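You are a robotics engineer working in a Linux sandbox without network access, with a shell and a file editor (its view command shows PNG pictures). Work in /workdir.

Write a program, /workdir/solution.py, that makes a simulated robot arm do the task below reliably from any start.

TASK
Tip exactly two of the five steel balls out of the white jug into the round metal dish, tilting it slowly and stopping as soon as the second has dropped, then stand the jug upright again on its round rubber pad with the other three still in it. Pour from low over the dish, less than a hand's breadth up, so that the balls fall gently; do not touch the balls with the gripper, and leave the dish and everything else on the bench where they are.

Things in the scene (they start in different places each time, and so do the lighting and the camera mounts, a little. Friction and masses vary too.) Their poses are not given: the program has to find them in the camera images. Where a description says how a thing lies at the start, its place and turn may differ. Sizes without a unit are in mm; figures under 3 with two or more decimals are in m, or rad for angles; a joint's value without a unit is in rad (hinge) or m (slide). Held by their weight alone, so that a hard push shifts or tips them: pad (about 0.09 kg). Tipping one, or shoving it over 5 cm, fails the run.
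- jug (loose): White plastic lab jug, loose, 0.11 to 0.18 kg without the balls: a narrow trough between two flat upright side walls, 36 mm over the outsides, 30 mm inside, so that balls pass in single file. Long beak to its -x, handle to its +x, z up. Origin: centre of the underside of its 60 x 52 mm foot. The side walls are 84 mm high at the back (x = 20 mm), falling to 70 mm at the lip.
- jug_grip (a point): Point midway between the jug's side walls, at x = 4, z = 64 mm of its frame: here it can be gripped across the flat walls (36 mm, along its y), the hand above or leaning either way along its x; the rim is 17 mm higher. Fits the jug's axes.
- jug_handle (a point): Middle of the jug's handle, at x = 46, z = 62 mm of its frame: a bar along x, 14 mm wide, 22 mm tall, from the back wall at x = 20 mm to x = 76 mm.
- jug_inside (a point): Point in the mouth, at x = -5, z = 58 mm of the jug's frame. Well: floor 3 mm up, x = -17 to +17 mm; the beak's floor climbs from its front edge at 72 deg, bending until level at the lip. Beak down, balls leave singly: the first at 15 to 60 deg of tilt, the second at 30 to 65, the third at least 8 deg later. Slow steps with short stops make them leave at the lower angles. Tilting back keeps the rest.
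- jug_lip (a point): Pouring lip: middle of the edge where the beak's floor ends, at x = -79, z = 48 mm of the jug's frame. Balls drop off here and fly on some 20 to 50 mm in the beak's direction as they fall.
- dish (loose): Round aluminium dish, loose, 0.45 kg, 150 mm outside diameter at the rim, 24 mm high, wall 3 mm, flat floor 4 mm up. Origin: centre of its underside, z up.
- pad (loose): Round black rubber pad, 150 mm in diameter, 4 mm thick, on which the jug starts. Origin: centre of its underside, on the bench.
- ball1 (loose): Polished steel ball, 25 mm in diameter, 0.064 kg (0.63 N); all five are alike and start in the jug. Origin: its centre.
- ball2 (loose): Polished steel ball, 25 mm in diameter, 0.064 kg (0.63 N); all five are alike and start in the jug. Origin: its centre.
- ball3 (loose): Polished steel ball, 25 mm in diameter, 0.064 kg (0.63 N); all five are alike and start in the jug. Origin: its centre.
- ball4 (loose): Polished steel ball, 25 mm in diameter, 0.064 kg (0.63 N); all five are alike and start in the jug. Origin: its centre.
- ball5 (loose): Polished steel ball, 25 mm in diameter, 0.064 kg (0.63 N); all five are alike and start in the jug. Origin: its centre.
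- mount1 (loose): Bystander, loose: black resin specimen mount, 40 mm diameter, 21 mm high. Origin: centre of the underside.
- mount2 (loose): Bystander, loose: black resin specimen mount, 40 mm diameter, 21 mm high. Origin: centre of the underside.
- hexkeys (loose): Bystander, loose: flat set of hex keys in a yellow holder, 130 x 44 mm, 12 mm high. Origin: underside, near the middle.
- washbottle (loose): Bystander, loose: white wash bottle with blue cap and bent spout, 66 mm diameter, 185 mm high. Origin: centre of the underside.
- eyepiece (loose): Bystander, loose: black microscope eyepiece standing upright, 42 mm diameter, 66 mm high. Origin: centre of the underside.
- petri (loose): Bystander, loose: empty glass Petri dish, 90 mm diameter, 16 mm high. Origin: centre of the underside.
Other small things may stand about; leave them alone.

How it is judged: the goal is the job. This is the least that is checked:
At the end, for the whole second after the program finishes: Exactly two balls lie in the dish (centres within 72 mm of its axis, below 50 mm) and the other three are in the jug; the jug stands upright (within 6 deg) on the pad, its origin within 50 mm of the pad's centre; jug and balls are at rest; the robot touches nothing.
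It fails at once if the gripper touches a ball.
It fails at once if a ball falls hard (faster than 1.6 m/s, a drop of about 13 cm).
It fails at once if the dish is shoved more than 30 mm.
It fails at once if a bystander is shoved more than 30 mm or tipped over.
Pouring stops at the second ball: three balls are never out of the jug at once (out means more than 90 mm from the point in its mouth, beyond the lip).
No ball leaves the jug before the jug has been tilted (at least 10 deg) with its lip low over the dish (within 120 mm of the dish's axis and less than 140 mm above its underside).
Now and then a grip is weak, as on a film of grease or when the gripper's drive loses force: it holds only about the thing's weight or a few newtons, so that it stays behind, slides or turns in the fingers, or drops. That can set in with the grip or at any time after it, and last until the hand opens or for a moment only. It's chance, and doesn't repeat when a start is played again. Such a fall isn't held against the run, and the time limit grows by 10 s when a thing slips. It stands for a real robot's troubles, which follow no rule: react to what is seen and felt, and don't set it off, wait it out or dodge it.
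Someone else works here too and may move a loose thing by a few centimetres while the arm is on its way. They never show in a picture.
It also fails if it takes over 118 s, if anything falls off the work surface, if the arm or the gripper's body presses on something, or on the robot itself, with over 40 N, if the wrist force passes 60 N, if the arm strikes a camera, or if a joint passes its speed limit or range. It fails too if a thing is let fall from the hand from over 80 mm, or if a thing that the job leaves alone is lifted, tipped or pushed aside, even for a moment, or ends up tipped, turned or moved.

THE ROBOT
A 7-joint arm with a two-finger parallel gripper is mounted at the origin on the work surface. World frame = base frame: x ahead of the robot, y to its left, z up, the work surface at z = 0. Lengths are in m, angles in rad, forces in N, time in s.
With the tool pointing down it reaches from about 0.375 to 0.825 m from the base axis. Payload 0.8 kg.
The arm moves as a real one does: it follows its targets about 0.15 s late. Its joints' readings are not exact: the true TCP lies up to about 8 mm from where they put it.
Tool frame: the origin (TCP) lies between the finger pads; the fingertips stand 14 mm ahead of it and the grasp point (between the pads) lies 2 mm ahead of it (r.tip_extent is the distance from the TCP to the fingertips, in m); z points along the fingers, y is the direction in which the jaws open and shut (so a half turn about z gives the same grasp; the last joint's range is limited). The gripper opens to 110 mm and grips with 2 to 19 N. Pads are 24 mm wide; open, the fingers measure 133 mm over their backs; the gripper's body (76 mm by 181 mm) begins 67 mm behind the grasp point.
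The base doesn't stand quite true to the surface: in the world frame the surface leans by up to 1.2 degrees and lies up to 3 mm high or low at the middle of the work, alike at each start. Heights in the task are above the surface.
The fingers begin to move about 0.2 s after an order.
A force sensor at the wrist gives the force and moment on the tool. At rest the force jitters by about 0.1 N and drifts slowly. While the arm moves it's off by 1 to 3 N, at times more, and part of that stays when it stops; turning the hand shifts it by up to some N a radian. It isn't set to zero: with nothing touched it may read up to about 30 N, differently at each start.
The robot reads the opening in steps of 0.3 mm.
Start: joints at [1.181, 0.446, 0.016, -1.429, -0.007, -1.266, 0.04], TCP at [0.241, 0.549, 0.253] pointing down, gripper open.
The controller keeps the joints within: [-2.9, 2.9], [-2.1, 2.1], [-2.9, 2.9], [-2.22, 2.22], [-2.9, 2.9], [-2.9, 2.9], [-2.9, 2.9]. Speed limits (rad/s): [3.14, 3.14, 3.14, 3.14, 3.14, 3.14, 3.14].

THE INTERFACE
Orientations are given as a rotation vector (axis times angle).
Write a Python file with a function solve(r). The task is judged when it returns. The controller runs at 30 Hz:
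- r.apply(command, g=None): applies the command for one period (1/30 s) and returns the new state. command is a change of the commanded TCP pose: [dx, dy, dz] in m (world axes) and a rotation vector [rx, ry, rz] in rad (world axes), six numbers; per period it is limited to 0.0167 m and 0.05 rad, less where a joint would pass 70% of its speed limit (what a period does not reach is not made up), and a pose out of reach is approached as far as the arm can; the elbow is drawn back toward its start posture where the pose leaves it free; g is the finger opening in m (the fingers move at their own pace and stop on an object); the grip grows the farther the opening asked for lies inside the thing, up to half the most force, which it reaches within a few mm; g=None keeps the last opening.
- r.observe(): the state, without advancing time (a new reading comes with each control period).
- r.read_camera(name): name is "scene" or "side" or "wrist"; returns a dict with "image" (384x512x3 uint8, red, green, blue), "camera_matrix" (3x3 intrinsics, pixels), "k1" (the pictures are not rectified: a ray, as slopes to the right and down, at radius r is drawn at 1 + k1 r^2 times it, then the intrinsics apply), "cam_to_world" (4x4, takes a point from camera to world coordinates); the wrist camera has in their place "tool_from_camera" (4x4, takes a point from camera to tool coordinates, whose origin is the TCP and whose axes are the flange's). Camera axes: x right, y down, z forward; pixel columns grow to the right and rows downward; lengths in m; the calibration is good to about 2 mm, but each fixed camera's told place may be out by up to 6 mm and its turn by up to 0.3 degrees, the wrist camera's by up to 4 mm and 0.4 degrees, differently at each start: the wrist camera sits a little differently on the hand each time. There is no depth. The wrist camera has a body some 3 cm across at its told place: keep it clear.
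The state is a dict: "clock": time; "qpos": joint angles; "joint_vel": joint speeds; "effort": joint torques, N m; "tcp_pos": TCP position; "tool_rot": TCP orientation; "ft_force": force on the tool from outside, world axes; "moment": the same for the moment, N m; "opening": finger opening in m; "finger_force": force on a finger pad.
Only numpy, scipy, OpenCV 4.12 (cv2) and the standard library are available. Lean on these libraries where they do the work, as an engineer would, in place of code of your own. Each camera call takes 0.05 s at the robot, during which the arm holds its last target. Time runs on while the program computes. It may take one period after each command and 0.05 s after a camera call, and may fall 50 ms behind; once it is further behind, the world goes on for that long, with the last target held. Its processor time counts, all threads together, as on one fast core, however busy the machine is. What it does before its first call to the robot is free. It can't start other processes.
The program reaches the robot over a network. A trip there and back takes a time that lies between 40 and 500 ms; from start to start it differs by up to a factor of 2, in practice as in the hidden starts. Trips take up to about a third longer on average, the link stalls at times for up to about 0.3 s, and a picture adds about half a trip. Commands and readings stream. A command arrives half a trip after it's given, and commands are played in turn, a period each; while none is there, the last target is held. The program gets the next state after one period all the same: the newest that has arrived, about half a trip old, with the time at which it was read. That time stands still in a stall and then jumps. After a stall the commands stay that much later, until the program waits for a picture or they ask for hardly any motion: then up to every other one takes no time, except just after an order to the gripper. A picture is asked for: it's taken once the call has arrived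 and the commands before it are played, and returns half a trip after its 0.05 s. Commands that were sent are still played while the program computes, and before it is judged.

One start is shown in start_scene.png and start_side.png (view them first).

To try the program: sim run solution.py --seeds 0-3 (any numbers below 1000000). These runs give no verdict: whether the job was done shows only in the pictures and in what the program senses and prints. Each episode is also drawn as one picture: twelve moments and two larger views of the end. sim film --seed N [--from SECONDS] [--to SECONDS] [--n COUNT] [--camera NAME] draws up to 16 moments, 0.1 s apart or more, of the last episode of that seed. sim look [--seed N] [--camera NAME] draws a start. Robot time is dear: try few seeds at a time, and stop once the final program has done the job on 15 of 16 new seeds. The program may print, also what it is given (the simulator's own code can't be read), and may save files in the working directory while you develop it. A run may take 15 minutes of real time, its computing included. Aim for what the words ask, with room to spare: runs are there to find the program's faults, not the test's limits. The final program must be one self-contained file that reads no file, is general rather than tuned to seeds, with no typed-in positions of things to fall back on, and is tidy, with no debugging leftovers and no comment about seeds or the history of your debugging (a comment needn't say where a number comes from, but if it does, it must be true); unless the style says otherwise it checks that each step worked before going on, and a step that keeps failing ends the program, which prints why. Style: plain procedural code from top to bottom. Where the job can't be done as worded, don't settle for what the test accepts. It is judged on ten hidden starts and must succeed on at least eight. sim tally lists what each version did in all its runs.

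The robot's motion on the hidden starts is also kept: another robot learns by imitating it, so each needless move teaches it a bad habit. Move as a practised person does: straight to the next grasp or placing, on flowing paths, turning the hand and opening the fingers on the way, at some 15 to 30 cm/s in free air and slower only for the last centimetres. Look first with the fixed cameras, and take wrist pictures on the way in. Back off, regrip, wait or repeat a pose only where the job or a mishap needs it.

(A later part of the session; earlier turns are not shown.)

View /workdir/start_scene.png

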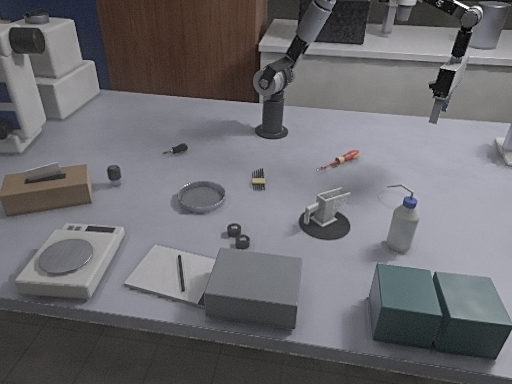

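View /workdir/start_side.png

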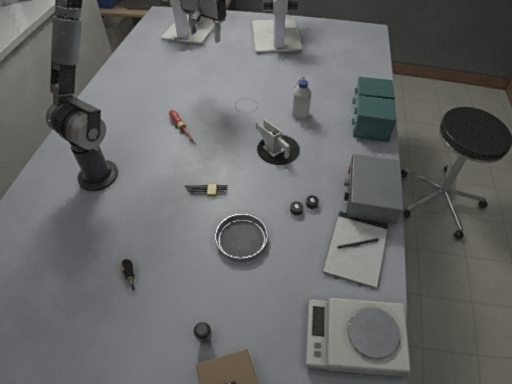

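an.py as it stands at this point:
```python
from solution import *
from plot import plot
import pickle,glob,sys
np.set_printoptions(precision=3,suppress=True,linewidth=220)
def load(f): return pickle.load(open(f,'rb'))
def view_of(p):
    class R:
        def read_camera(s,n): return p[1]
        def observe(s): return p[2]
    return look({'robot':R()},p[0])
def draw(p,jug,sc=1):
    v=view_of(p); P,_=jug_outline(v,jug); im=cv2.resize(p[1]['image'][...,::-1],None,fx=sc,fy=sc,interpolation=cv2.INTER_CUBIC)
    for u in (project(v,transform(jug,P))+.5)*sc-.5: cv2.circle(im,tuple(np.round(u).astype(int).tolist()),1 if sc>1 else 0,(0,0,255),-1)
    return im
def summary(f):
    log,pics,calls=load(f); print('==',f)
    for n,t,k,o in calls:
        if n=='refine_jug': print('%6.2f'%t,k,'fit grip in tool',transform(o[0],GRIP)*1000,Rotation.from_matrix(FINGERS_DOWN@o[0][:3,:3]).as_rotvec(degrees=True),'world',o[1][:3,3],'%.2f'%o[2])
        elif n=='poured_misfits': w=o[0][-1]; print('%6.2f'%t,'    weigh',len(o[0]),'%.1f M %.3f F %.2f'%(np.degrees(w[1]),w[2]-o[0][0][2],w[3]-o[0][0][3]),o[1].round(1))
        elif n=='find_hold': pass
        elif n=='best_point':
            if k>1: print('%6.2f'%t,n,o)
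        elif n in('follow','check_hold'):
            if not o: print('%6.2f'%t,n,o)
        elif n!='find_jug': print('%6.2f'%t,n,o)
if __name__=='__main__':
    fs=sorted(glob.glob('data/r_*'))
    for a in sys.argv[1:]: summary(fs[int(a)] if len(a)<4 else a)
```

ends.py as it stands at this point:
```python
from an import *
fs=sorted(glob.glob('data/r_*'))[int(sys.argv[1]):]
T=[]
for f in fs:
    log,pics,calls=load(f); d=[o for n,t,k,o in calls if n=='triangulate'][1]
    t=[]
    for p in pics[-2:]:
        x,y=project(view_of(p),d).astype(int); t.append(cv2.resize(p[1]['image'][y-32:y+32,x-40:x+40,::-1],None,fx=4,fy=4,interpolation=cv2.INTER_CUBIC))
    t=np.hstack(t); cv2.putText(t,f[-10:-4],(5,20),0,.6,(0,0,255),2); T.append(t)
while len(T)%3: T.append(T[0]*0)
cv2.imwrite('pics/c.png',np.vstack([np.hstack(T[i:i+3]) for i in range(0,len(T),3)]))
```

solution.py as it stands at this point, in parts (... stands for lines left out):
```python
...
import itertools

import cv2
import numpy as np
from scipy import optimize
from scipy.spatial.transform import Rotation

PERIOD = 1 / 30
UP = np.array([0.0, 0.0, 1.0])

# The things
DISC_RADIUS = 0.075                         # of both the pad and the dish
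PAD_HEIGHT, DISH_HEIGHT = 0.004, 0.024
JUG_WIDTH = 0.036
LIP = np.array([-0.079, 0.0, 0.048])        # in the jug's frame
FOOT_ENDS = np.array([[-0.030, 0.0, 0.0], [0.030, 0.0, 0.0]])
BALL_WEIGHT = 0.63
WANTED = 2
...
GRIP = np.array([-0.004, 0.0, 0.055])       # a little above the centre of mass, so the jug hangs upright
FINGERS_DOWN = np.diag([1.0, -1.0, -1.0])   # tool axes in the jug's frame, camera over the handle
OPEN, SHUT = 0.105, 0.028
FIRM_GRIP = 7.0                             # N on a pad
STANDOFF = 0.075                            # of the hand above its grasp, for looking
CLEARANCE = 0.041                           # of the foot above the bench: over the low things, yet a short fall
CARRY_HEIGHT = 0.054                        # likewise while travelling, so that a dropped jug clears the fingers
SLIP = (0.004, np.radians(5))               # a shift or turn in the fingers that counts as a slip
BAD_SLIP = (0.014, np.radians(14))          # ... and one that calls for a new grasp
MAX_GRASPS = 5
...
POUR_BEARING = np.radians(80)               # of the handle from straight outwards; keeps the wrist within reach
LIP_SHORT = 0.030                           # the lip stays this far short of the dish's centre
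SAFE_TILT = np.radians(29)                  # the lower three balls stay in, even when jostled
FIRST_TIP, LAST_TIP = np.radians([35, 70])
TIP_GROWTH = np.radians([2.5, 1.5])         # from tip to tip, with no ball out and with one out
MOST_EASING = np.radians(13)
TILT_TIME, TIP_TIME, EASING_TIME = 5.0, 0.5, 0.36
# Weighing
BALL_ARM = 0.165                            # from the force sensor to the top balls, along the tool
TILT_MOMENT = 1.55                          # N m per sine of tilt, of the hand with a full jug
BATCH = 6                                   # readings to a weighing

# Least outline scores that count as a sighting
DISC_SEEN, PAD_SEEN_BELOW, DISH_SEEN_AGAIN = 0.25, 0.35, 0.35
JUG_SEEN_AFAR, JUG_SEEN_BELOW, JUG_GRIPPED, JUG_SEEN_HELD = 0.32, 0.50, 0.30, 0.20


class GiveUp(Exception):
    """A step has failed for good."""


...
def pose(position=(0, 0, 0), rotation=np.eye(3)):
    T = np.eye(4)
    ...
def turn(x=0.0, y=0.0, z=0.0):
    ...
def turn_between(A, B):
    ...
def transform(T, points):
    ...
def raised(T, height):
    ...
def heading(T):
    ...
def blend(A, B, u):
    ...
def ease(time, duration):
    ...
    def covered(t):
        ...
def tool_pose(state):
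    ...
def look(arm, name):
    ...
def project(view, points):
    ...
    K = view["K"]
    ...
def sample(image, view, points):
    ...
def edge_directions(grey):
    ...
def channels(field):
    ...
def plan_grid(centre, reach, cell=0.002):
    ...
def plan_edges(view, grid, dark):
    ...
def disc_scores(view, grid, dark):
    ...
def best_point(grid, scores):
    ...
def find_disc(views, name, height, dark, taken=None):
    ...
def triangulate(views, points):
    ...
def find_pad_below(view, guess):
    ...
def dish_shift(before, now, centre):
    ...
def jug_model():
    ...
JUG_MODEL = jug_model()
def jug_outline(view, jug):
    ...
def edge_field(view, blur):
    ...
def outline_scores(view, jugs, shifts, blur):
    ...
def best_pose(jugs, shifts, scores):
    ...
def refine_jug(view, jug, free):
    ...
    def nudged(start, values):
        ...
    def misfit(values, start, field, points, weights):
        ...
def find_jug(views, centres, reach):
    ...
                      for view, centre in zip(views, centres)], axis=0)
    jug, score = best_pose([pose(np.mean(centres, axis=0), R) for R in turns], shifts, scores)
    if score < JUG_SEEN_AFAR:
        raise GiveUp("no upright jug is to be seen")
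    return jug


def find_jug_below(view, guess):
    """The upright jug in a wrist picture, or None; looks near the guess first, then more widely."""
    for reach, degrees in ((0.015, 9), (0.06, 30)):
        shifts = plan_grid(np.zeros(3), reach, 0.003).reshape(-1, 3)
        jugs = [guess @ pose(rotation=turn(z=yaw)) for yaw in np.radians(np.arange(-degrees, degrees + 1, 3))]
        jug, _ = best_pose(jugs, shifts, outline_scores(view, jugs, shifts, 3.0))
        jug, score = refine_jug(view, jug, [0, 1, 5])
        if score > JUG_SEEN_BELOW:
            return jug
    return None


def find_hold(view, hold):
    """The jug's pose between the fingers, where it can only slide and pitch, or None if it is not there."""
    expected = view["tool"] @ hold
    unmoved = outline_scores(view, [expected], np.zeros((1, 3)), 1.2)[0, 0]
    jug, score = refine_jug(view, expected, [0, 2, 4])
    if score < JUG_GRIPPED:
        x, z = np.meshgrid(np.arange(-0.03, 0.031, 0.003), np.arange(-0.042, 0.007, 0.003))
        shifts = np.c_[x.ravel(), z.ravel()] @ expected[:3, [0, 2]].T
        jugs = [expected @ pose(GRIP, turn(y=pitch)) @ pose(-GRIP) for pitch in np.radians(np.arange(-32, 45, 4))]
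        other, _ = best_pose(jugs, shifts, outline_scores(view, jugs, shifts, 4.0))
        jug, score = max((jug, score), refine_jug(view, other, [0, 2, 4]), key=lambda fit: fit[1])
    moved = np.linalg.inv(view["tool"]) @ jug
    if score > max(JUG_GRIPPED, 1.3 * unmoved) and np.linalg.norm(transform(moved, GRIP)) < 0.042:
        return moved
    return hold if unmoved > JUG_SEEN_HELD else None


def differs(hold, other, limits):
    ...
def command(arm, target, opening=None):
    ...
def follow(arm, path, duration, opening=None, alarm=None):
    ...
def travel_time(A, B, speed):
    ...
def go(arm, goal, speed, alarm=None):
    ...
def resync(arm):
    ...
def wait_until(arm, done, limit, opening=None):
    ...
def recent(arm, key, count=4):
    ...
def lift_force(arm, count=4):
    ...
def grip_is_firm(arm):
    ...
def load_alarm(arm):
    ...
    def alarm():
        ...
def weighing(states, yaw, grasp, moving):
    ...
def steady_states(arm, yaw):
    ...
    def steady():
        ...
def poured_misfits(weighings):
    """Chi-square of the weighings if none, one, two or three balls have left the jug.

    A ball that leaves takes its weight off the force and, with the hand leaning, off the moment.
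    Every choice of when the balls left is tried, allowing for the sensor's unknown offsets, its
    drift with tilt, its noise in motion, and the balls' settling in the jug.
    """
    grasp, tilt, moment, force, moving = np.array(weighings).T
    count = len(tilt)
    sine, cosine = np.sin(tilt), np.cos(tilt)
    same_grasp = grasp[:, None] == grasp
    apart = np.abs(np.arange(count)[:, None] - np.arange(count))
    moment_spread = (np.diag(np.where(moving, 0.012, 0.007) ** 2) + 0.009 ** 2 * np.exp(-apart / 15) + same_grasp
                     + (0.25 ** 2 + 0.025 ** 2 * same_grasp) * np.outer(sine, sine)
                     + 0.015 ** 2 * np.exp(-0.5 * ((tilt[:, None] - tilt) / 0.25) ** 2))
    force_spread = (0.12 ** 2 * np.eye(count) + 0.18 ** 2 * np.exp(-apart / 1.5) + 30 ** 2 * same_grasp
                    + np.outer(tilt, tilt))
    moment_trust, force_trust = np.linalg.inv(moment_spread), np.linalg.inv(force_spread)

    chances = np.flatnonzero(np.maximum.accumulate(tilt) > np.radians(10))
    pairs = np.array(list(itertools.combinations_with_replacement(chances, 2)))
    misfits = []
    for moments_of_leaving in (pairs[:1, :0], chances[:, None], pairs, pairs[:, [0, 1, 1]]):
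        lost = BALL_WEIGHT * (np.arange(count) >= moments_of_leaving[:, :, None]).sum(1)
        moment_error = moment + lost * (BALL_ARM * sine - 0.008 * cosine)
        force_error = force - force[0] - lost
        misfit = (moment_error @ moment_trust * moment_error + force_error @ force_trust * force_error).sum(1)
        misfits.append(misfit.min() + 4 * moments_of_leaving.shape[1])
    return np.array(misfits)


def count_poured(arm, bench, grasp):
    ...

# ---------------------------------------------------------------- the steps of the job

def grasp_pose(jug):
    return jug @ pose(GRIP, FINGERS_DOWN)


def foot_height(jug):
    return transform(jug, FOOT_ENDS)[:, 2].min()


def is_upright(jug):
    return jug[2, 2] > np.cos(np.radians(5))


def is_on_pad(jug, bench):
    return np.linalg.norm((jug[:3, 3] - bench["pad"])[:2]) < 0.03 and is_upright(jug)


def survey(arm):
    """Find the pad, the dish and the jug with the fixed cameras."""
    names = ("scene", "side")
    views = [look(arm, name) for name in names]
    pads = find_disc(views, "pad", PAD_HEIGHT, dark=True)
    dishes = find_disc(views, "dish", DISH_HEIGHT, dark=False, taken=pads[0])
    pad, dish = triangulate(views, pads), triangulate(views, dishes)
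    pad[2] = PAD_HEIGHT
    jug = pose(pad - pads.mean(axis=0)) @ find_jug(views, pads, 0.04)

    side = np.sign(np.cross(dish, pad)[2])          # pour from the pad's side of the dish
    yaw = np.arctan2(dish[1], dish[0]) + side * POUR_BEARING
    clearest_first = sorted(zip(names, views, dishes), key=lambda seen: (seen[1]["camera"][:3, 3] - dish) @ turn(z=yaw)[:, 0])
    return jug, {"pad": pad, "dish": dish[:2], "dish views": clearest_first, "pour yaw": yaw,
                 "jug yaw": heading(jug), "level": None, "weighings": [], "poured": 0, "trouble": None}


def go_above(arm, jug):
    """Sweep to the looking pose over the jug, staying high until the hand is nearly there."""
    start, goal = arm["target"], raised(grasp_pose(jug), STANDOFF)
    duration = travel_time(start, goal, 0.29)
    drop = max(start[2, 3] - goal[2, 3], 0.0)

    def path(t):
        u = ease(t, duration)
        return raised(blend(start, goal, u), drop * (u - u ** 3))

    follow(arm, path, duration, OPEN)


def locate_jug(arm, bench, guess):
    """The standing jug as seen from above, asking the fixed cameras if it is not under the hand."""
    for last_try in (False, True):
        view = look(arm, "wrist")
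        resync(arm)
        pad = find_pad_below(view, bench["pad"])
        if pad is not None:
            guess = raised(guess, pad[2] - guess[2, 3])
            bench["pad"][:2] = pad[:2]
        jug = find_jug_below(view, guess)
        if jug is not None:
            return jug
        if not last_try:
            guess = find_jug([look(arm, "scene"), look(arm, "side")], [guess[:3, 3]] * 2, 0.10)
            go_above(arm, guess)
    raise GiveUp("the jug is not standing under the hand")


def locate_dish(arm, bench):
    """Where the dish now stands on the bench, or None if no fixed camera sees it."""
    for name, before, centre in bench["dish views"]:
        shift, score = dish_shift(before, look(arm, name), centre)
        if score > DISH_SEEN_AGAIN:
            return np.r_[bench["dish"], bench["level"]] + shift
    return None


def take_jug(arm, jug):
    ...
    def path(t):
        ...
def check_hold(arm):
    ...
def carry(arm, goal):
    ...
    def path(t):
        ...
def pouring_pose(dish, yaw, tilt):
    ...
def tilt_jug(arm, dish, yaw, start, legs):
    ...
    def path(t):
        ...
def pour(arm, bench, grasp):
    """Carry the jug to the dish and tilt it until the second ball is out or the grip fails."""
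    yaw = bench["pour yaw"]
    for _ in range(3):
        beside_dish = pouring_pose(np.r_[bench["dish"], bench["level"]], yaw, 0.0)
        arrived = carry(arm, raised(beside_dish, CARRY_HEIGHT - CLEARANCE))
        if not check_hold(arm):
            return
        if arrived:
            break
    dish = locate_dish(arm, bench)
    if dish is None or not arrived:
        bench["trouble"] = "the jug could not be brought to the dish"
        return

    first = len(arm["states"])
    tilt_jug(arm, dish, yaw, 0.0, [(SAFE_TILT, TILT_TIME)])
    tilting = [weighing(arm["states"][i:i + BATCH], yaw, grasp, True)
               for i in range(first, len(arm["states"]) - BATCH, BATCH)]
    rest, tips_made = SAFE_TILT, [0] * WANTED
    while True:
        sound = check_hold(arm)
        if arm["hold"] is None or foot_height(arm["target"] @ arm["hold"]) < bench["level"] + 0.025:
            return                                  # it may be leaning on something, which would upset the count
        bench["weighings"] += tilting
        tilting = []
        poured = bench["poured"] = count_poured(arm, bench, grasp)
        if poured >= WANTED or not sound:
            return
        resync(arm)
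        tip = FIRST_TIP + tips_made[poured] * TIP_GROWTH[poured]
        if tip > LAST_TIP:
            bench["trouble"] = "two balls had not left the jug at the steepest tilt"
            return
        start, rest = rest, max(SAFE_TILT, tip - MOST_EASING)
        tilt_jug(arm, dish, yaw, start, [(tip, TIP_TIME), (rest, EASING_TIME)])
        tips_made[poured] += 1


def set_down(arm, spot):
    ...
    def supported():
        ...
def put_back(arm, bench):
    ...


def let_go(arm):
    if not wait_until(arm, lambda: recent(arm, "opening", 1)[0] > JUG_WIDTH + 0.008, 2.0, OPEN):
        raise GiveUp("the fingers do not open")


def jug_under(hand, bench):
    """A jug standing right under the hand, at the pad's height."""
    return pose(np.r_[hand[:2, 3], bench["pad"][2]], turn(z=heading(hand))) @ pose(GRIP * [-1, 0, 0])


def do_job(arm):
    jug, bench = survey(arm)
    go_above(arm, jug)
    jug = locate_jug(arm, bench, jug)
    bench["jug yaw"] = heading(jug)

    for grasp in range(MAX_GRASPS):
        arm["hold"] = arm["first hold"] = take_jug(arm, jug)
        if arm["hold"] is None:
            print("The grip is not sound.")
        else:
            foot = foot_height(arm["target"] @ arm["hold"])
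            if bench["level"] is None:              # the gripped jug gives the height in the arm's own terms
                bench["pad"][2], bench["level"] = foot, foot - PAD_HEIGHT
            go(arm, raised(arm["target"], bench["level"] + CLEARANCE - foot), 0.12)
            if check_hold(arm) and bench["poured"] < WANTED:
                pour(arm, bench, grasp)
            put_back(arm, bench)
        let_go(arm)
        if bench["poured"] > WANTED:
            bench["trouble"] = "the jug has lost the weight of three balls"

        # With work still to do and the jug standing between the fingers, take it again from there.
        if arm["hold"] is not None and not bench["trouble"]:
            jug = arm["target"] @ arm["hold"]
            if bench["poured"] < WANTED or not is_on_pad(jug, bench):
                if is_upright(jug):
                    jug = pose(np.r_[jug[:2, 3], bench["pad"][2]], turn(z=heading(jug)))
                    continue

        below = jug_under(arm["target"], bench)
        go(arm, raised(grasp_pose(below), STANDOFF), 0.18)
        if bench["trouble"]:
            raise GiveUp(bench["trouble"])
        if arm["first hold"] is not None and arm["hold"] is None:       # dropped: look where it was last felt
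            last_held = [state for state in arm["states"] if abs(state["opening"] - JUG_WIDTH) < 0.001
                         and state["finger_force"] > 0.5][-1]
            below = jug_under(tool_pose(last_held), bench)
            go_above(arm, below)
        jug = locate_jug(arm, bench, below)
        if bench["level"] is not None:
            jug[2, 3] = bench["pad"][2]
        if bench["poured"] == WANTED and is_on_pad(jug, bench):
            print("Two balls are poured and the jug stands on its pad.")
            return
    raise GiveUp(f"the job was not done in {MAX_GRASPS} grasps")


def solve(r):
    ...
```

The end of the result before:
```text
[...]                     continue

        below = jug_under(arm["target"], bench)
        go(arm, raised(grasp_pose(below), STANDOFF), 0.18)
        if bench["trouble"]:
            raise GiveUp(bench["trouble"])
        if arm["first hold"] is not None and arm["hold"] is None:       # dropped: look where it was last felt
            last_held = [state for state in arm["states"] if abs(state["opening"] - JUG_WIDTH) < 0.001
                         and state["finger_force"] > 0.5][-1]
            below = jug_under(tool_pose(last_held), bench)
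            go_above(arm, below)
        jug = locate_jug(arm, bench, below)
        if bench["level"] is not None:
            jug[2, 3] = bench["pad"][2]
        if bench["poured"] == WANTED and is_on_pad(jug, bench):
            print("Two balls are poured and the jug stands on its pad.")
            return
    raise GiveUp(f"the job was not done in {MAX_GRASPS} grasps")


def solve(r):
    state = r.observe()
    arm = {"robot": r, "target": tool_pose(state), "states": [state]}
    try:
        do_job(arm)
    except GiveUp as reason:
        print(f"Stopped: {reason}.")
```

```bash
cd /workdir; run(){ (cat solution.py wrap.py; echo "MODE='$1'; GW=$2"; cat fault.py) > dev$1.py; sim run dev$1.py --seeds $3; }
run D 0.0365 18; cat solution.py wrap.py > dev.py; sim run dev.py --seeds 20-27 | grep -v drawn; python3 an.py -9 -8 -7 -6 -5 -4 -3 -2 -1 | grep -E "==|weigh|False|dish_shift|None$| [23] fit"| grep -vE "let_go|set_down"; python3 ends.py -9
```

View /workdir/pics/c.png

```text
seed 18: ran (28.09 s, 4.79 s of it while the program computed)
  peaks (forces smoothed over 0.04 s; joint_speed as a share of its limit): {'wrist_N': 5.42, 'joint_speed': 0.39}
  printed:
    fault at 18.4917
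    The jug has left the hand.
    Stopped: no upright jug is to be seen.
    data/r_1799224625809.pkl
seed 18 drawn, picture: /workdir/pics/film_58_18.png
1 run
seed 20: ran (30.73 s, 0.93 s of it while the program computed)
  peaks (forces smoothed over 0.04 s; joint_speed as a share of its limit): {'wrist_N': 13.64, 'joint_speed': 0.29}
  printed:
    Two balls are poured and the jug stands on its pad.
    data/r_1799224664071.pkl
seed 21: ran (28.0 s, 0.84 s of it while the program computed)
  peaks (forces smoothed over 0.04 s; joint_speed as a share of its limit): {'wrist_N': 7.42, 'joint_speed': 0.29}
  printed:
    The jug has slipped in the fingers.
    Stopped: the jug has lost the weight of three balls.
    data/r_1799224666679.pkl
seed 22: ran (28.52 s, 0.97 s of it while the program computed)
  peaks (forces smoothed over 0.04 s; joint_speed as a share of its limit): {'wrist_N': 15.7, 'joint_speed': 0.47}
  printed:
    Two balls are poured and the jug stands on its pad.
    data/r_1799224662791.pkl
seed 23: ran (30.58 s, 0.97 s of it while the program computed)
  peaks (forces smoothed over 0.04 s; joint_speed as a share of its limit): {'wrist_N': 13.86, 'joint_speed': 0.42}
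  printed:
    Two balls are poured and the jug stands on its pad.
    data/r_1799224663668.pkl
seed 24: ran (29.84 s, 0.86 s of it while the program computed)
  peaks (forces smoothed over 0.04 s; joint_speed as a share of its limit): {'wrist_N': 8.16, 'joint_speed': 0.35}
  printed:
    Two balls are poured and the jug stands on its pad.
    data/r_1799224700623.pkl
seed 25: ran (27.93 s, 0.91 s of it while the program computed)
  peaks (forces smoothed over 0.04 s; joint_speed as a share of its limit): {'wrist_N': 13.82, 'joint_speed': 0.41}
  printed:
    Two balls are poured and the jug stands on its pad.
    data/r_1799224699923.pkl
seed 26: ran (30.12 s, 0.88 s of it while the program computed)
  peaks (forces smoothed over 0.04 s; joint_speed as a share of its limit): {'wrist_N': 5.89, 'joint_speed': 0.29}
  printed:
    Two balls are poured and the jug stands on its pad.
    data/r_1799224705401.pkl
seed 27: ran (28.27 s, 0.9 s of it while the program computed)
  peaks (forces smoothed over 0.04 s; joint_speed as a share of its limit): {'wrist_N': 16.3, 'joint_speed': 0.44}
  printed:
    Two balls are poured and the jug stands on its pad.
    data/r_1799224703611.pkl
8 run
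== data/r_1799224625809.pkl
  4.00 2 fit grip in tool [-0.253 -0.01  72.405] [-0.031  0.072  2.782] world [0.551 0.234 0.008] 0.72
  6.22 3 fit grip in tool [-1.871 -0.4   -2.703] [ 0.    -0.    -0.331] world [0.549 0.234 0.01 ] 0.44
  9.34 dish_shift (array([0., 0., 0.]), np.float32(0.9013853))
 15.06     weigh 24 29.1 M 0.041 F -0.39 [ 22.5  38.1  62.3 121. ]
 17.06     weigh 25 29.1 M -0.066 F 0.96 [194.2  82.1  34.   49.5]
 19.23 follow False
 19.67 check_hold False
== data/r_1799224662791.pkl
  4.13 2 fit grip in tool [ 2.842 -5.108 77.578] [-0.125  0.117  1.555] world [0.504 0.19  0.004] 0.68
  6.84 3 fit grip in tool [-0.074 -0.553 -0.894] [-0.   -0.   -0.04] world [0.504 0.189 0.005] 0.49
 10.76 dish_shift (array([0., 0., 0.]), np.float32(0.6517891))
 16.53     weigh 24 29.2 M -0.018 F -0.46 [ 16.3  31.2  47.4 108.2]
 18.13     weigh 25 29.2 M -0.034 F -0.48 [ 19.1  33.9  49.4 110.7]
 19.75     weigh 26 29.2 M -0.133 F 0.86 [199.4  79.7  30.   44.9]
== data/r_1799224663668.pkl
  4.24 2 fit grip in tool [ 7.327 -7.456 73.475] [-0.143  0.153  0.361] world [0.501 0.142 0.008] 0.71
  6.67 3 fit grip in tool [ 0.036 -0.202 -1.655] [-0.     0.     0.067] world [0.501 0.142 0.01 ] 0.50
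 10.93 dish_shift (array([0., 0., 0.]), np.float32(0.7762879))
 16.82     weigh 25 29.2 M -0.038 F 0.00 [ 26.3  38.   51.1 111.3]
 18.41     weigh 26 29.2 M -0.038 F -0.22 [ 27.5  38.8  53.6 116.7]
 20.01     weigh 27 29.2 M -0.032 F 0.19 [ 29.7  41.4  55.1 117.8]
 21.59     weigh 28 29.2 M -0.139 F 1.36 [205.4  86.1  39.3  51.2]
== data/r_1799224664071.pkl
  3.93 2 fit grip in tool [-1.811 -6.772 79.053] [-0.071  0.171  2.702] world [0.461 0.287 0.002] 0.71
  6.38 3 fit grip in tool [ 0.19  -0.415 -5.589] [0.    0.    0.488] world [0.461 0.288 0.008] 0.42
 10.93 dish_shift (array([0., 0., 0.]), np.float32(0.8247708))
 16.74     weigh 24 29.1 M -0.069 F 0.19 [17.8 30.3 46.7 98.2]
 18.36     weigh 25 29.2 M -0.118 F 0.85 [54.  21.9 34.5 65.6]
 18.62     weigh 25 29.1 M -0.119 F 0.77 [52.8 21.9 34.5 66.6]
 20.23     weigh 26 29.2 M -0.169 F 1.23 [138.7  59.1  26.9  64.4]
== data/r_1799224666679.pkl
  3.50 2 fit grip in tool [ 8.178 -4.793 75.653] [0.    0.189 5.061] world [0.517 0.303 0.006] 0.71
  5.70 3 fit grip in tool [-1.048 -0.483 -1.553] [ 0.    -0.    -0.113] world [0.516 0.303 0.008] 0.48
 10.15 dish_shift (array([0., 0., 0.]), np.float32(0.5415826))
 15.73     weigh 25 29.2 M 0.014 F 0.18 [ 15.4  34.6  55.1 115.1]
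 17.20     weigh 26 29.3 M 0.020 F 0.60 [ 19.   39.6  58.5 119.1]
 18.67     weigh 27 29.4 M -0.109 F 1.67 [253.8 112.   41.   40.8]
== data/r_1799224699923.pkl
  4.56 2 fit grip in tool [ 0.646 -7.13  72.477] [-0.062  0.099  0.706] world [0.555 0.066 0.008] 0.69
  6.90 3 fit grip in tool [-3.579 -3.125 -0.639] [-0.   -0.    0.26] world [0.549 0.069 0.009] 0.48
 10.57 dish_shift (array([0., 0., 0.]), np.float32(0.82865477))
 16.35     weigh 25 29.1 M 0.016 F -0.02 [ 21.2  38.1  58.1 113.8]
 17.98     weigh 26 29.1 M 0.013 F 0.33 [ 23.1  39.4  60.3 115.4]
 19.53     weigh 27 29.2 M -0.082 F 1.39 [169.1  65.4  31.4  47.8]
== data/r_1799224700623.pkl
  5.19 2 fit grip in tool [ 15.024 -11.339  72.471] [-0.074  0.098 -2.669] world [ 0.469 -0.217  0.008] 0.70
  7.66 3 fit grip in tool [-3.188 -3.717  0.256] [0.   0.   0.51] world [ 0.467 -0.213  0.009] 0.44
 11.64 dish_shift (array([0., 0., 0.]), np.float32(0.7782287))
 17.46     weigh 24 29.1 M -0.089 F -0.30 [ 16.7  28.7  47.7 103.2]
 18.99     weigh 25 29.2 M -0.100 F -0.20 [ 18.1  30.8  49.7 105.1]
 20.68     weigh 26 29.2 M -0.194 F 0.75 [163.   60.4  27.6  39.8]
== data/r_1799224703611.pkl
  3.92 2 fit grip in tool [ 1.782 -1.242 79.421] [-0.122  0.123  2.872] world [0.496 0.235 0.002] 0.69
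  6.29 3 fit grip in tool [ 0.279  1.578 -2.593] [0.    0.    0.165] world [0.495 0.233 0.005] 0.50
 10.30 dish_shift (array([0., 0., 0.]), np.float32(0.7461456))
 16.49     weigh 25 29.1 M -0.111 F 0.27 [ 27.7  41.8  60.1 127.3]
 17.97     weigh 26 29.2 M -0.124 F 0.18 [ 28.   42.   60.6 127.8]
 19.68     weigh 27 29.2 M -0.218 F 1.43 [176.8  71.4  36.2  50.2]
== data/r_1799224705401.pkl
  5.41 2 fit grip in tool [ 5.284 -7.602 70.479] [-0.052  0.083 -0.474] world [ 0.564 -0.159  0.01 ] 0.69
  7.92 3 fit grip in tool [-2.95  -1.66  -1.847] [-0.     0.    -0.111] world [ 0.562 -0.156  0.013] 0.46
 11.86 dish_shift (array([0., 0., 0.]), np.float32(0.5832131))
 17.75     weigh 24 29.1 M -0.056 F 0.06 [ 45.   60.8  81.1 137.4]
 19.36     weigh 25 29.2 M -0.048 F 0.23 [ 46.   61.7  82.4 138.5]
 20.97     weigh 26 29.2 M -0.146 F 1.42 [181.6  83.2  54.1  69.8]
```

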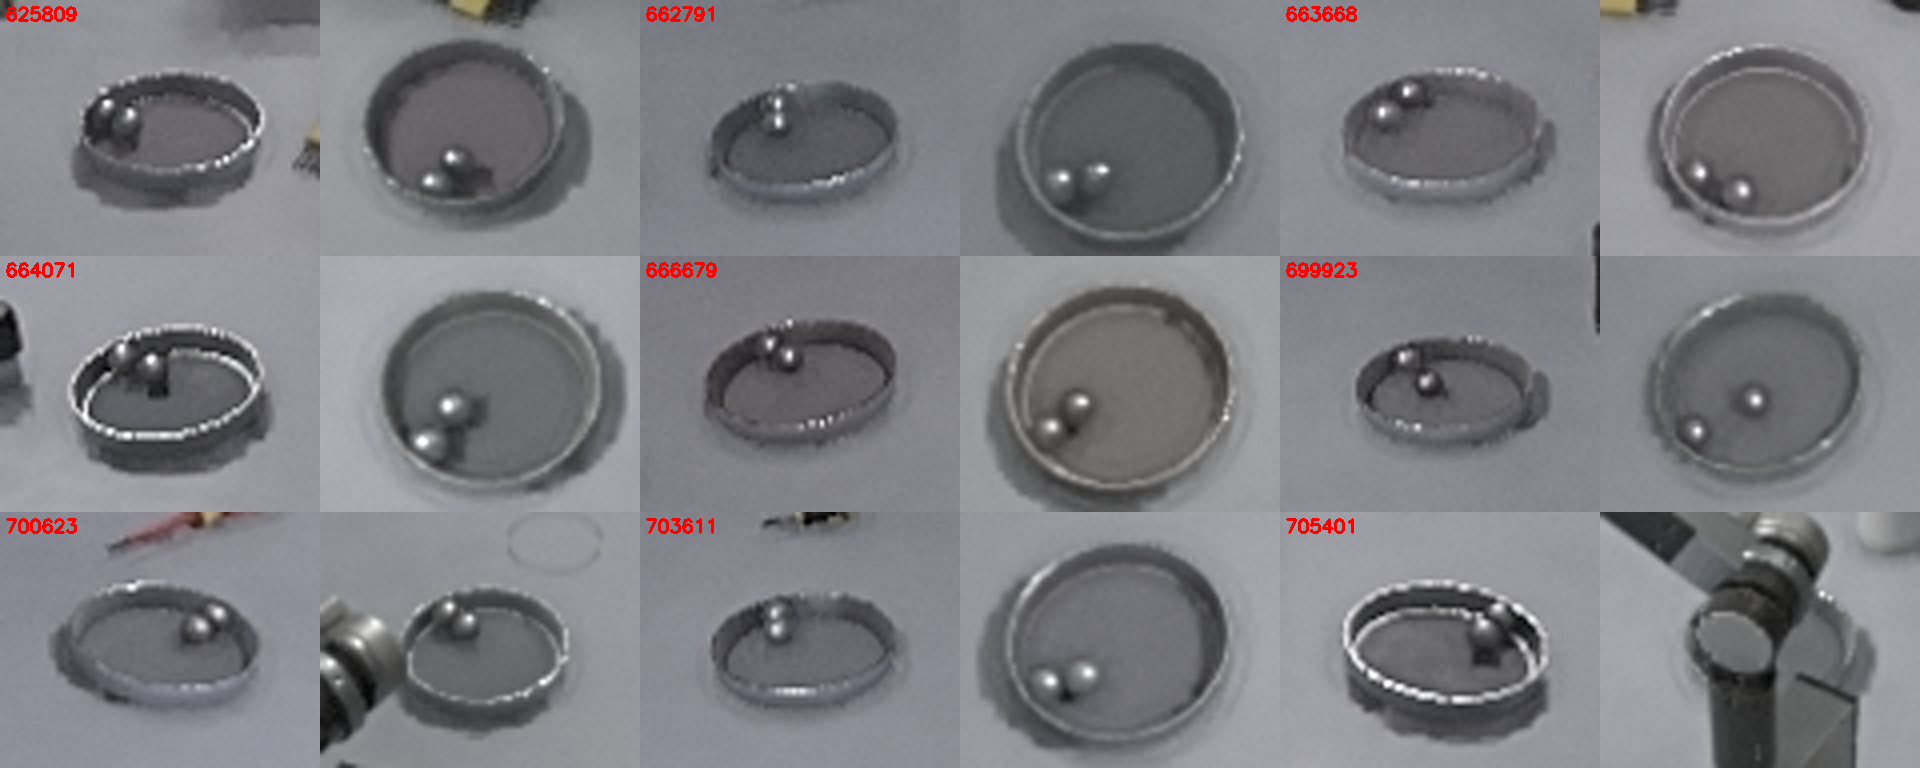

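```bash
cd /workdir; python3 an.py data/r_1799224625809.pkl | tail -8; python3 an.py data/r_1799224666679.pkl | grep fit
```

View /workdir/pics/film_58_18.png

```text
 19.23 follow False
 19.59 9 fit grip in tool [10.132 -0.331 -4.32 ] [ 0.019  6.545 -0.33 ] world [0.559 0.249 0.066] 0.06
 19.67 9 fit grip in tool [16.41  -0.295 21.152] [ -0.078 -26.994  -0.324] world [0.592 0.266 0.049] 0.13
 19.67 check_hold False
 20.15 let_go None
 21.53 find_pad_below [0.544 0.244 0.009]
 21.53 10 fit grip in tool [-7.777 12.513 78.961] [0.039 0.236 3.626] world [0.551 0.208 0.009] 0.13
 22.10 10 fit grip in tool [-50.438  45.207  78.802] [0.049 0.234 8.36 ] world [0.533 0.158 0.009] 0.43
  3.50 2 fit grip in tool [ 8.178 -4.793 75.653] [0.    0.189 5.061] world [0.517 0.303 0.006] 0.71
  5.70 3 fit grip in tool [-1.048 -0.483 -1.553] [ 0.    -0.    -0.113] world [0.516 0.303 0.008] 0.48
  6.67 4 fit grip in tool [ 2.019 -0.477 10.332] [ 0.     0.12  -0.113] world [0.517 0.305 0.032] 0.53
  9.68 5 fit grip in tool [ 2.009 -0.477 10.721] [ 0.     0.153 -0.113] world [ 0.573 -0.197  0.059] 0.45
 15.47 7 fit grip in tool [ 1.742 -0.478 10.6  ] [ 0.001  1.047 -0.113] world [ 0.581 -0.188  0.059] 0.46
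 16.94 8 fit grip in tool [ 1.647 -0.478 10.938] [ 0.001  0.963 -0.113] world [ 0.578 -0.183  0.055] 0.47
 18.42 9 fit grip in tool [ 1.6   -0.478 10.766] [ 0.001  0.949 -0.113] world [ 0.58  -0.183  0.057] 0.47
 22.23 10 fit grip in tool [ 1.963 -0.477 10.439] [ 0.     0.294 -0.113] world [0.501 0.291 0.059] 0.52
```

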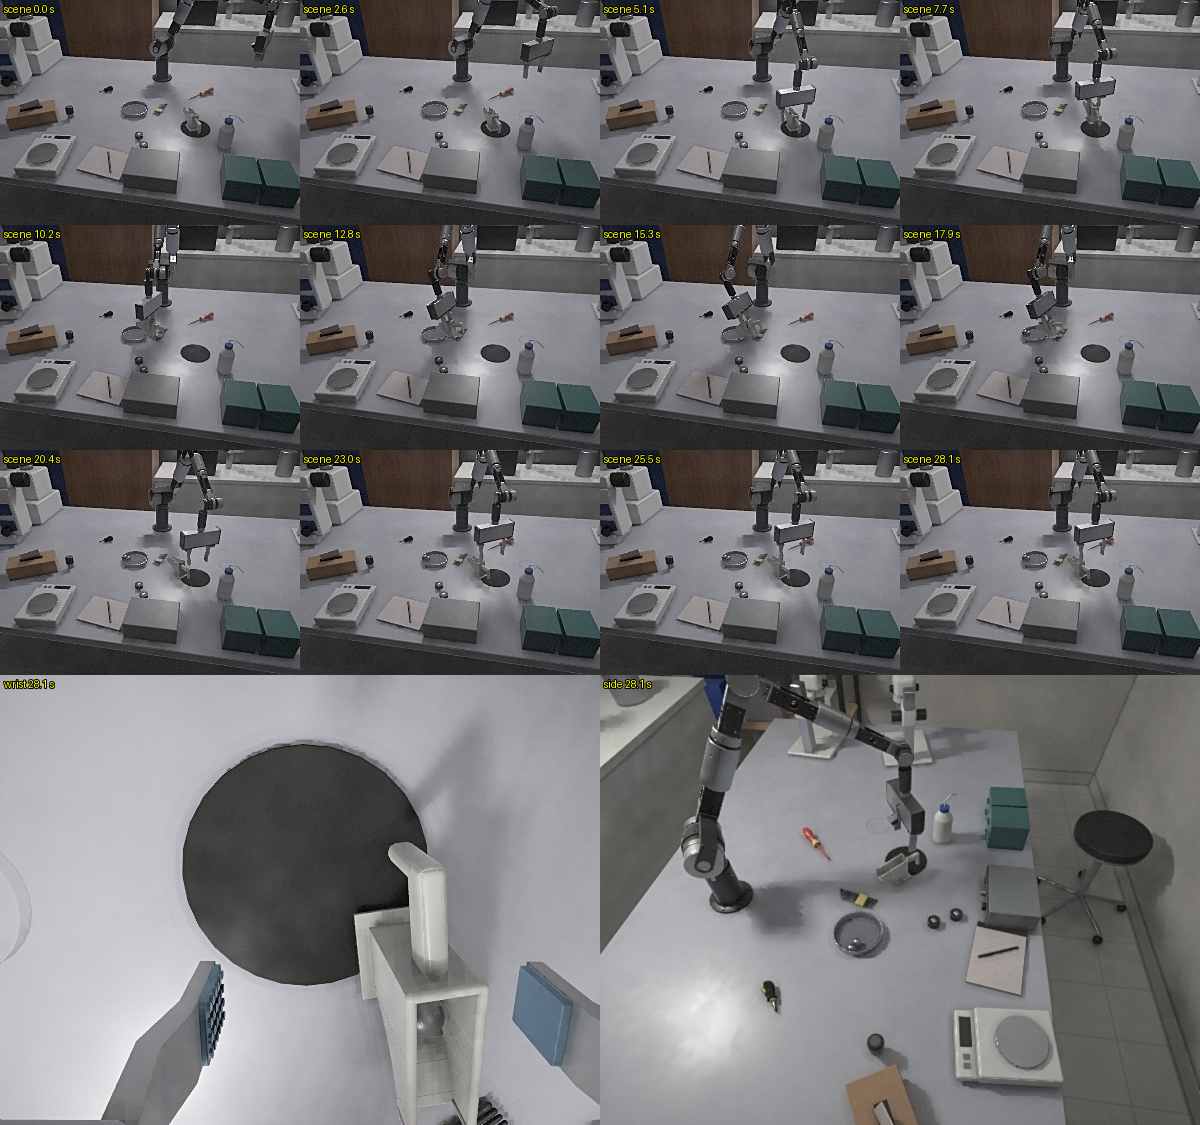

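```bash
cd /workdir; python3 - <<'E'
s=open('solution.py').read()
def rep(a,b):
    global s
    assert s.count(a)==1,(s.count(a),a); s=s.replace(a,b)
def between(a,b,new):
    global s
    i=s.index(a); j=s.index(b,i) if b else len(s); s=s[:i]+new+s[j:]
between('def find_jug_below','def find_hold','''def find_jug_below(view, guess):
    """The standing jug in a wrist picture and its score: near the guess, else farther off, else leaning."""
    for reach, degrees in ((0.015, 9), (0.06, 30)):
        shifts = plan_grid(np.zeros(3), reach, 0.003).reshape(-1, 3)
        jugs = [guess @ pose(rotation=turn(z=yaw)) for yaw in np.radians(np.arange(-degrees, degrees + 1, 3))]
        jug, _ = best_pose(jugs, shifts, outline_scores(view, jugs, shifts, 3.0))
        jug, score = refine_jug(view, jug, [0, 1, 5])
        if score > JUG_SEEN_BELOW:
            return jug, score
    return refine_jug(view, jug, [0, 1, 2, 3, 4, 5])


''')
between('def locate_jug','def locate_dish','''def locate_jug(arm, bench, guess):
    """The standing jug as seen from above. If it is not under the hand, go to where it seems to be."""
    for _ in range(3):
        view = look(arm, "wrist")
        resync(arm)
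        pad = find_pad_below(view, bench["pad"])
        if pad is not None:
            guess = raised(guess, pad[2] - guess[2, 3])
            bench["pad"][:2] = pad[:2]
        jug, score = find_jug_below(view, guess)
        if score > JUG_SEEN_BELOW:
            return jug
        if score < JUG_GLIMPSED:
            views = [look(arm, name) for name in FIXED_CAMERAS]
            jug = find_jug(views, guess[:3, 3] + bench["camera errors"], 0.10)
        guess = jug_under(grasp_pose(jug), bench)
        go_above(arm, guess)
    raise GiveUp("the jug is not standing under the hand")


''')
between('def jug_under','def do_job','')
rep('def foot_height','''def jug_under(hand, bench):
    """An upright jug right under the hand, at the pad's height."""
    return pose(np.r_[hand[:2, 3], bench["pad"][2]], turn(z=heading(hand))) @ pose(GRIP * [-1, 0, 0])


def foot_height''')
between('def survey','def go_above','''def survey(arm):
    """Find the pad, the dish and the jug with the fixed cameras. Returns the jug and notes on the bench."""
    views = [look(arm, name) for name in FIXED_CAMERAS]
    pads = find_disc(views, "pad", PAD_HEIGHT, dark=True)
    dishes = find_disc(views, "dish", DISH_HEIGHT, dark=False, taken=pads[0])
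    pad, dish = np.r_[triangulate(views, pads)[:2], PAD_HEIGHT], triangulate(views, dishes)
    jug = pose(pad - pads.mean(axis=0)) @ find_jug(views, pads, 0.04)

    side = np.sign(np.cross(dish, pad)[2])          # pour from the pad's side of the dish
    yaw = np.arctan2(dish[1], dish[0]) + side * POUR_BEARING
    hidden = [(view["camera"][:3, 3] - dish) @ turn(z=yaw)[:, 0] for view in views]
    dish_views = [(FIXED_CAMERAS[i], views[i], dishes[i]) for i in np.argsort(hidden)]
    return jug, {"pad": pad, "camera errors": pads - pad, "dish": dish[:2], "dish views": dish_views,
                 "pour yaw": yaw, "level": None, "weighings": [], "poured": 0, "trouble": None}


''')
rep("UP = np.array([0.0, 0.0, 1.0])\n",'UP = np.array([0.0, 0.0, 1.0])\nFIXED_CAMERAS = ("scene", "side")\n')
rep("JUG_SEEN_AFAR, JUG_SEEN_BELOW, JUG_GRIPPED, JUG_SEEN_HELD = 0.32, 0.50, 0.30, 0.20","JUG_SEEN_AFAR, JUG_GLIMPSED, JUG_SEEN_BELOW = 0.30, 0.33, 0.52\nJUG_GRIPPED, JUG_SEEN_HELD = 0.30, 0.20")
rep('''    for moments_of_leaving in (pairs[:1, :0], chances[:, None], pairs, pairs[:, [0, 1, 1]]):
        lost = BALL_WEIGHT * (np.arange(count) >= moments_of_leaving[:, :, None]).sum(1)''','''    for leavings, doubt in ((pairs[:1, :0], 0), (chances[:, None], 4), (pairs, 8), (pairs[:, [0, 1, 1]], 25)):
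        lost = BALL_WEIGHT * (np.arange(count) >= leavings[:, :, None]).sum(1)''')
rep("misfit.min() + 4 * moments_of_leaving.shape[1]","misfit.min() + doubt")
between('def do_job','def solve','''def lift(arm, bench):
    """Raise the gripped jug to its clearance. The first grasp tells the bench's height in the arm's own terms."""
    foot = foot_height(arm["target"] @ arm["hold"])
    if bench["level"] is None:
        bench["pad"][2], bench["level"] = foot, foot - PAD_HEIGHT
    go(arm, raised(arm["target"], bench["level"] + CLEARANCE - foot), 0.12)


def withdraw(arm, bench):
    """Draw the open hand up to look at the jug; if it was dropped, over the place where it was last felt."""
    jug = jug_under(arm["target"], bench)
    go(arm, raised(grasp_pose(jug), STANDOFF), 0.18)
    if arm["first hold"] is not None and arm["hold"] is None:
        held = [s for s in arm["states"] if abs(s["opening"] - JUG_WIDTH) < 0.003 and s["finger_force"] > 0.5]
        jug = jug_under(tool_pose(held[-1]), bench)
        go_above(arm, jug)
    return jug


def do_job(arm):
    jug, bench = survey(arm)
    go_above(arm, jug)
    jug = locate_jug(arm, bench, jug)
    bench["jug yaw"] = heading(jug)

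    for grasp in range(MAX_GRASPS):
        arm["hold"] = arm["first hold"] = take_jug(arm, jug)
        if arm["hold"] is None:
            print("The grip is not sound.")
        else:
            lift(arm, bench)
            if check_hold(arm) and bench["poured"] < WANTED:
                pour(arm, bench, grasp)
            put_back(arm, bench)
        let_go(arm)

        # With work still to do and the jug standing between the fingers, take it again from there.
        if arm["hold"] is not None and not bench["trouble"]:
            jug = arm["target"] @ arm["hold"]
            if is_upright(jug) and (bench["poured"] < WANTED or not is_on_pad(jug, bench)):
                jug = jug_under(grasp_pose(jug), bench)
                continue

        jug = withdraw(arm, bench)
        if bench["trouble"]:
            raise GiveUp(bench["trouble"])
        jug = locate_jug(arm, bench, jug)
        if bench["poured"] == WANTED and is_on_pad(jug, bench):
            print("Two balls are poured and the jug stands on its pad.")
            return
        if bench["level"] is not None:
            jug = raised(jug, min(0.0, bench["pad"][2] - foot_height(jug)))
    raise GiveUp(f"the job was not done in {MAX_GRASPS} grasps")


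''')
rep('''        if poured >= WANTED or not sound:
''','''        if poured > WANTED:
            bench["trouble"] = "the jug has lost the weight of three balls"
        if poured >= WANTED or not sound:
''')
open('solution.py','w').write(s)
E
run(){ (cat solution.py wrap.py; echo "MODE='$1'; GW=$2"; cat fault.py) > dev$1.py; sim run dev$1.py --seeds $3; }
run D 0.0365 18
cat > moved.py <<'E'

_survey=survey
def survey(arm):
    jug,b=_survey(arm); d=np.array([.028,-.032,0]); jug=pose(d)@jug@pose(rotation=turn(z=.2)); b['pad']=b['pad']+d
    e=np.array([-.025,.025,0]); b['dish']=b['dish']+e[:2]; nv=[]
    for n,v,c in b['dish views']:
        v=dict(v); v['camera']=pose(e)@v['camera']; nv.append((n,v,c+e))
    b['dish views']=nv
    return jug,b
E
cat solution.py moved.py wrap.py > dev.py; sim run dev.py --seeds 19;  python3 an.py -2 -1 | grep -v triang; python3 ends.py -2
```

View /workdir/pics/c.png

```text
seed 18: ran (38.25 s, 5.47 s of it while the program computed)
  peaks (forces smoothed over 0.04 s; joint_speed as a share of its limit): {'wrist_N': 5.62, 'joint_speed': 0.39}
  printed:
    fault at 18.725
    ff 0.0
    The jug has left the hand.
    Two balls are poured and the jug stands on its pad.
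    data/r_1799224843448.pkl
seed 18 drawn, picture: /workdir/pics/film_67_18.png
1 run
seed 19: ran (29.21 s, 1.3 s of it while the program computed)
  peaks (forces smoothed over 0.04 s; joint_speed as a share of its limit): {'wrist_N': 15.3, 'joint_speed': 0.43}
  printed:
    Two balls are poured and the jug stands on its pad.
    data/r_1799224887795.pkl
seed 19 drawn, picture: /workdir/pics/film_68_19.png
1 run
== data/r_1799224843448.pkl
  4.03 find_pad_below [0.552 0.25  0.008]
  4.03 2 fit grip in tool [-0.328 -0.044 72.535] [-0.029  0.077  2.7  ] world [0.551 0.234 0.008] 0.72
  6.23 3 fit grip in tool [-1.726 -0.372 -2.433] [-0.     0.    -0.238] world [0.549 0.234 0.01 ] 0.45
  7.16 4 fit grip in tool [-1.562 -0.372 -1.108] [ 0.001  0.601 -0.238] world [0.55  0.233 0.046] 0.43
  9.12 5 fit grip in tool [-1.727 -0.372 -0.445] [ 0.001  0.345 -0.238] world [0.504 0.011 0.061] 0.33
  9.40 dish_shift (array([0., 0., 0.]), np.float32(0.90167403))
 14.89 7 fit grip in tool [-1.698 -0.372 -0.478] [ 0.001  0.466 -0.238] world [0.507 0.024 0.061] 0.37
 15.15     weigh 24 29.1 M 0.049 F -0.41 [ 20.9  32.4  60.4 127.9]
 16.43 8 fit grip in tool [-1.748 -0.372 -0.271] [ 0.001  0.511 -0.238] world [0.503 0.026 0.058] 0.36
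 16.68     weigh 25 29.2 M -0.010 F 0.40 [71.2 27.  38.2 72.2]
 17.02     weigh 25 29.1 M -0.038 F 0.29 [110.7  41.3  35.9  61.5]
 17.33     weigh 25 29.0 M -0.057 F 0.99 [182.1  74.4  30.8  55. ]
 19.59 follow False
 19.92 9 fit grip in tool [ 8.264 -0.331 -3.745] [ 0.01   4.958 -0.237] world [0.558 0.252 0.065] 0.06
 20.02 9 fit grip in tool [14.957 -0.303 21.232] [ -0.05  -24.05   -0.234] world [0.588 0.268 0.047] 0.12
 20.02 check_hold False
 20.50 let_go None
 21.81 find_pad_below [0.542 0.242 0.01 ]
 21.81 10 fit grip in tool [-8.725 -3.935 76.708] [ 0.054  0.201 21.375] world [0.544 0.242 0.01 ] 0.09
 22.24 10 fit grip in tool [-14.402  29.284  76.697] [ 0.06   0.199 24.689] world [0.555 0.21  0.01 ] 0.13
 22.24 10 fit grip in tool [-19.346  33.268  78.876] [ 2.729  8.453 20.971] world [0.545 0.201 0.008] 0.18
 27.62 find_pad_below [0.542 0.244 0.008]
 27.62 13 fit grip in tool [-14.551  -5.363  77.813] [ 0.007  0.094 -4.918] world [0.534 0.157 0.008] 0.50
 28.06 13 fit grip in tool [-14.551  -5.363  77.813] [ 0.007  0.094 -4.918] world [0.534 0.157 0.008] 0.50
 28.06 13 fit grip in tool [-11.283  -6.019  75.394] [ 2.946 -3.282 -4.889] world [0.536 0.164 0.011] 0.62
 30.30 14 fit grip in tool [ 1.144 -0.404  1.601] [-0.     0.    -1.026] world [0.536 0.166 0.011] 0.45
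 31.29 15 fit grip in tool [ 0.943 -0.408  1.642] [ 0.002  0.196 -1.026] world [0.536 0.166 0.049] 0.43
 32.67 16 fit grip in tool [ 1.052 -0.406  1.559] [-0.001 -0.079 -1.026] world [0.543 0.244 0.064] 0.46
 32.74 find_pad_below [0.542 0.248 0.008]
 34.47 set_down None
 34.97 let_go None
 36.20 find_pad_below [0.546 0.246 0.014]
 36.20 17 fit grip in tool [ 0.848 -1.385 70.963] [ 0.006  0.092 -0.41 ] world [0.542 0.249 0.014] 0.72
== data/r_1799224887795.pkl
  4.56 find_pad_below [0.539 0.135 0.008]
  4.56 2 fit grip in tool [ 8.946  6.712 72.546] [-0.047  0.048 -1.276] world [0.57  0.099 0.008] 0.14
  5.03 2 fit grip in tool [-39.566 -30.33   72.534] [ -0.051   0.044 -11.291] world [0.541 0.153 0.008] 0.57
  7.67 3 fit grip in tool [-2.184 -2.44   1.022] [0.    0.    0.062] world [0.54  0.157 0.007] 0.46
  8.79 4 fit grip in tool [-2.066 -2.44   3.141] [ 0.    -0.494  0.062] world [0.541 0.156 0.042] 0.47
 11.33 5 fit grip in tool [-2.259 -2.44   3.725] [ 0.    -0.08   0.062] world [ 0.528 -0.218  0.057] 0.41
 11.72 dish_shift (array([ 0.026, -0.026,  0.   ]), np.float32(0.6668217))
 17.37 7 fit grip in tool [-2.591 -2.44   3.763] [ 0.    -0.544  0.062] world [ 0.564 -0.233  0.057] 0.40
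 17.72     weigh 22 29.1 M 0.038 F -0.21 [ 20.1  32.2  51.8 119.2]
 19.02 8 fit grip in tool [-2.628 -2.44   3.999] [ 0.    -0.589  0.062] world [ 0.561 -0.228  0.053] 0.39
 19.64     weigh 23 29.1 M -0.052 F 0.62 [119.1  45.   33.3  57.1]
 19.94     weigh 23 29.0 M -0.061 F 1.28 [168.7  67.8  29.2  54.9]
 23.24 9 fit grip in tool [-2.464 -2.44   3.579] [ 0.    -0.528  0.062] world [0.54  0.136 0.057] 0.46
 23.32 find_pad_below [0.535 0.135 0.009]
 24.80 set_down None
 25.42 let_go None
 26.83 find_pad_below [0.537 0.133 0.013]
 26.83 10 fit grip in tool [-1.234 -3.423 68.717] [0.04  0.055 0.188] world [0.536 0.136 0.013] 0.68
```

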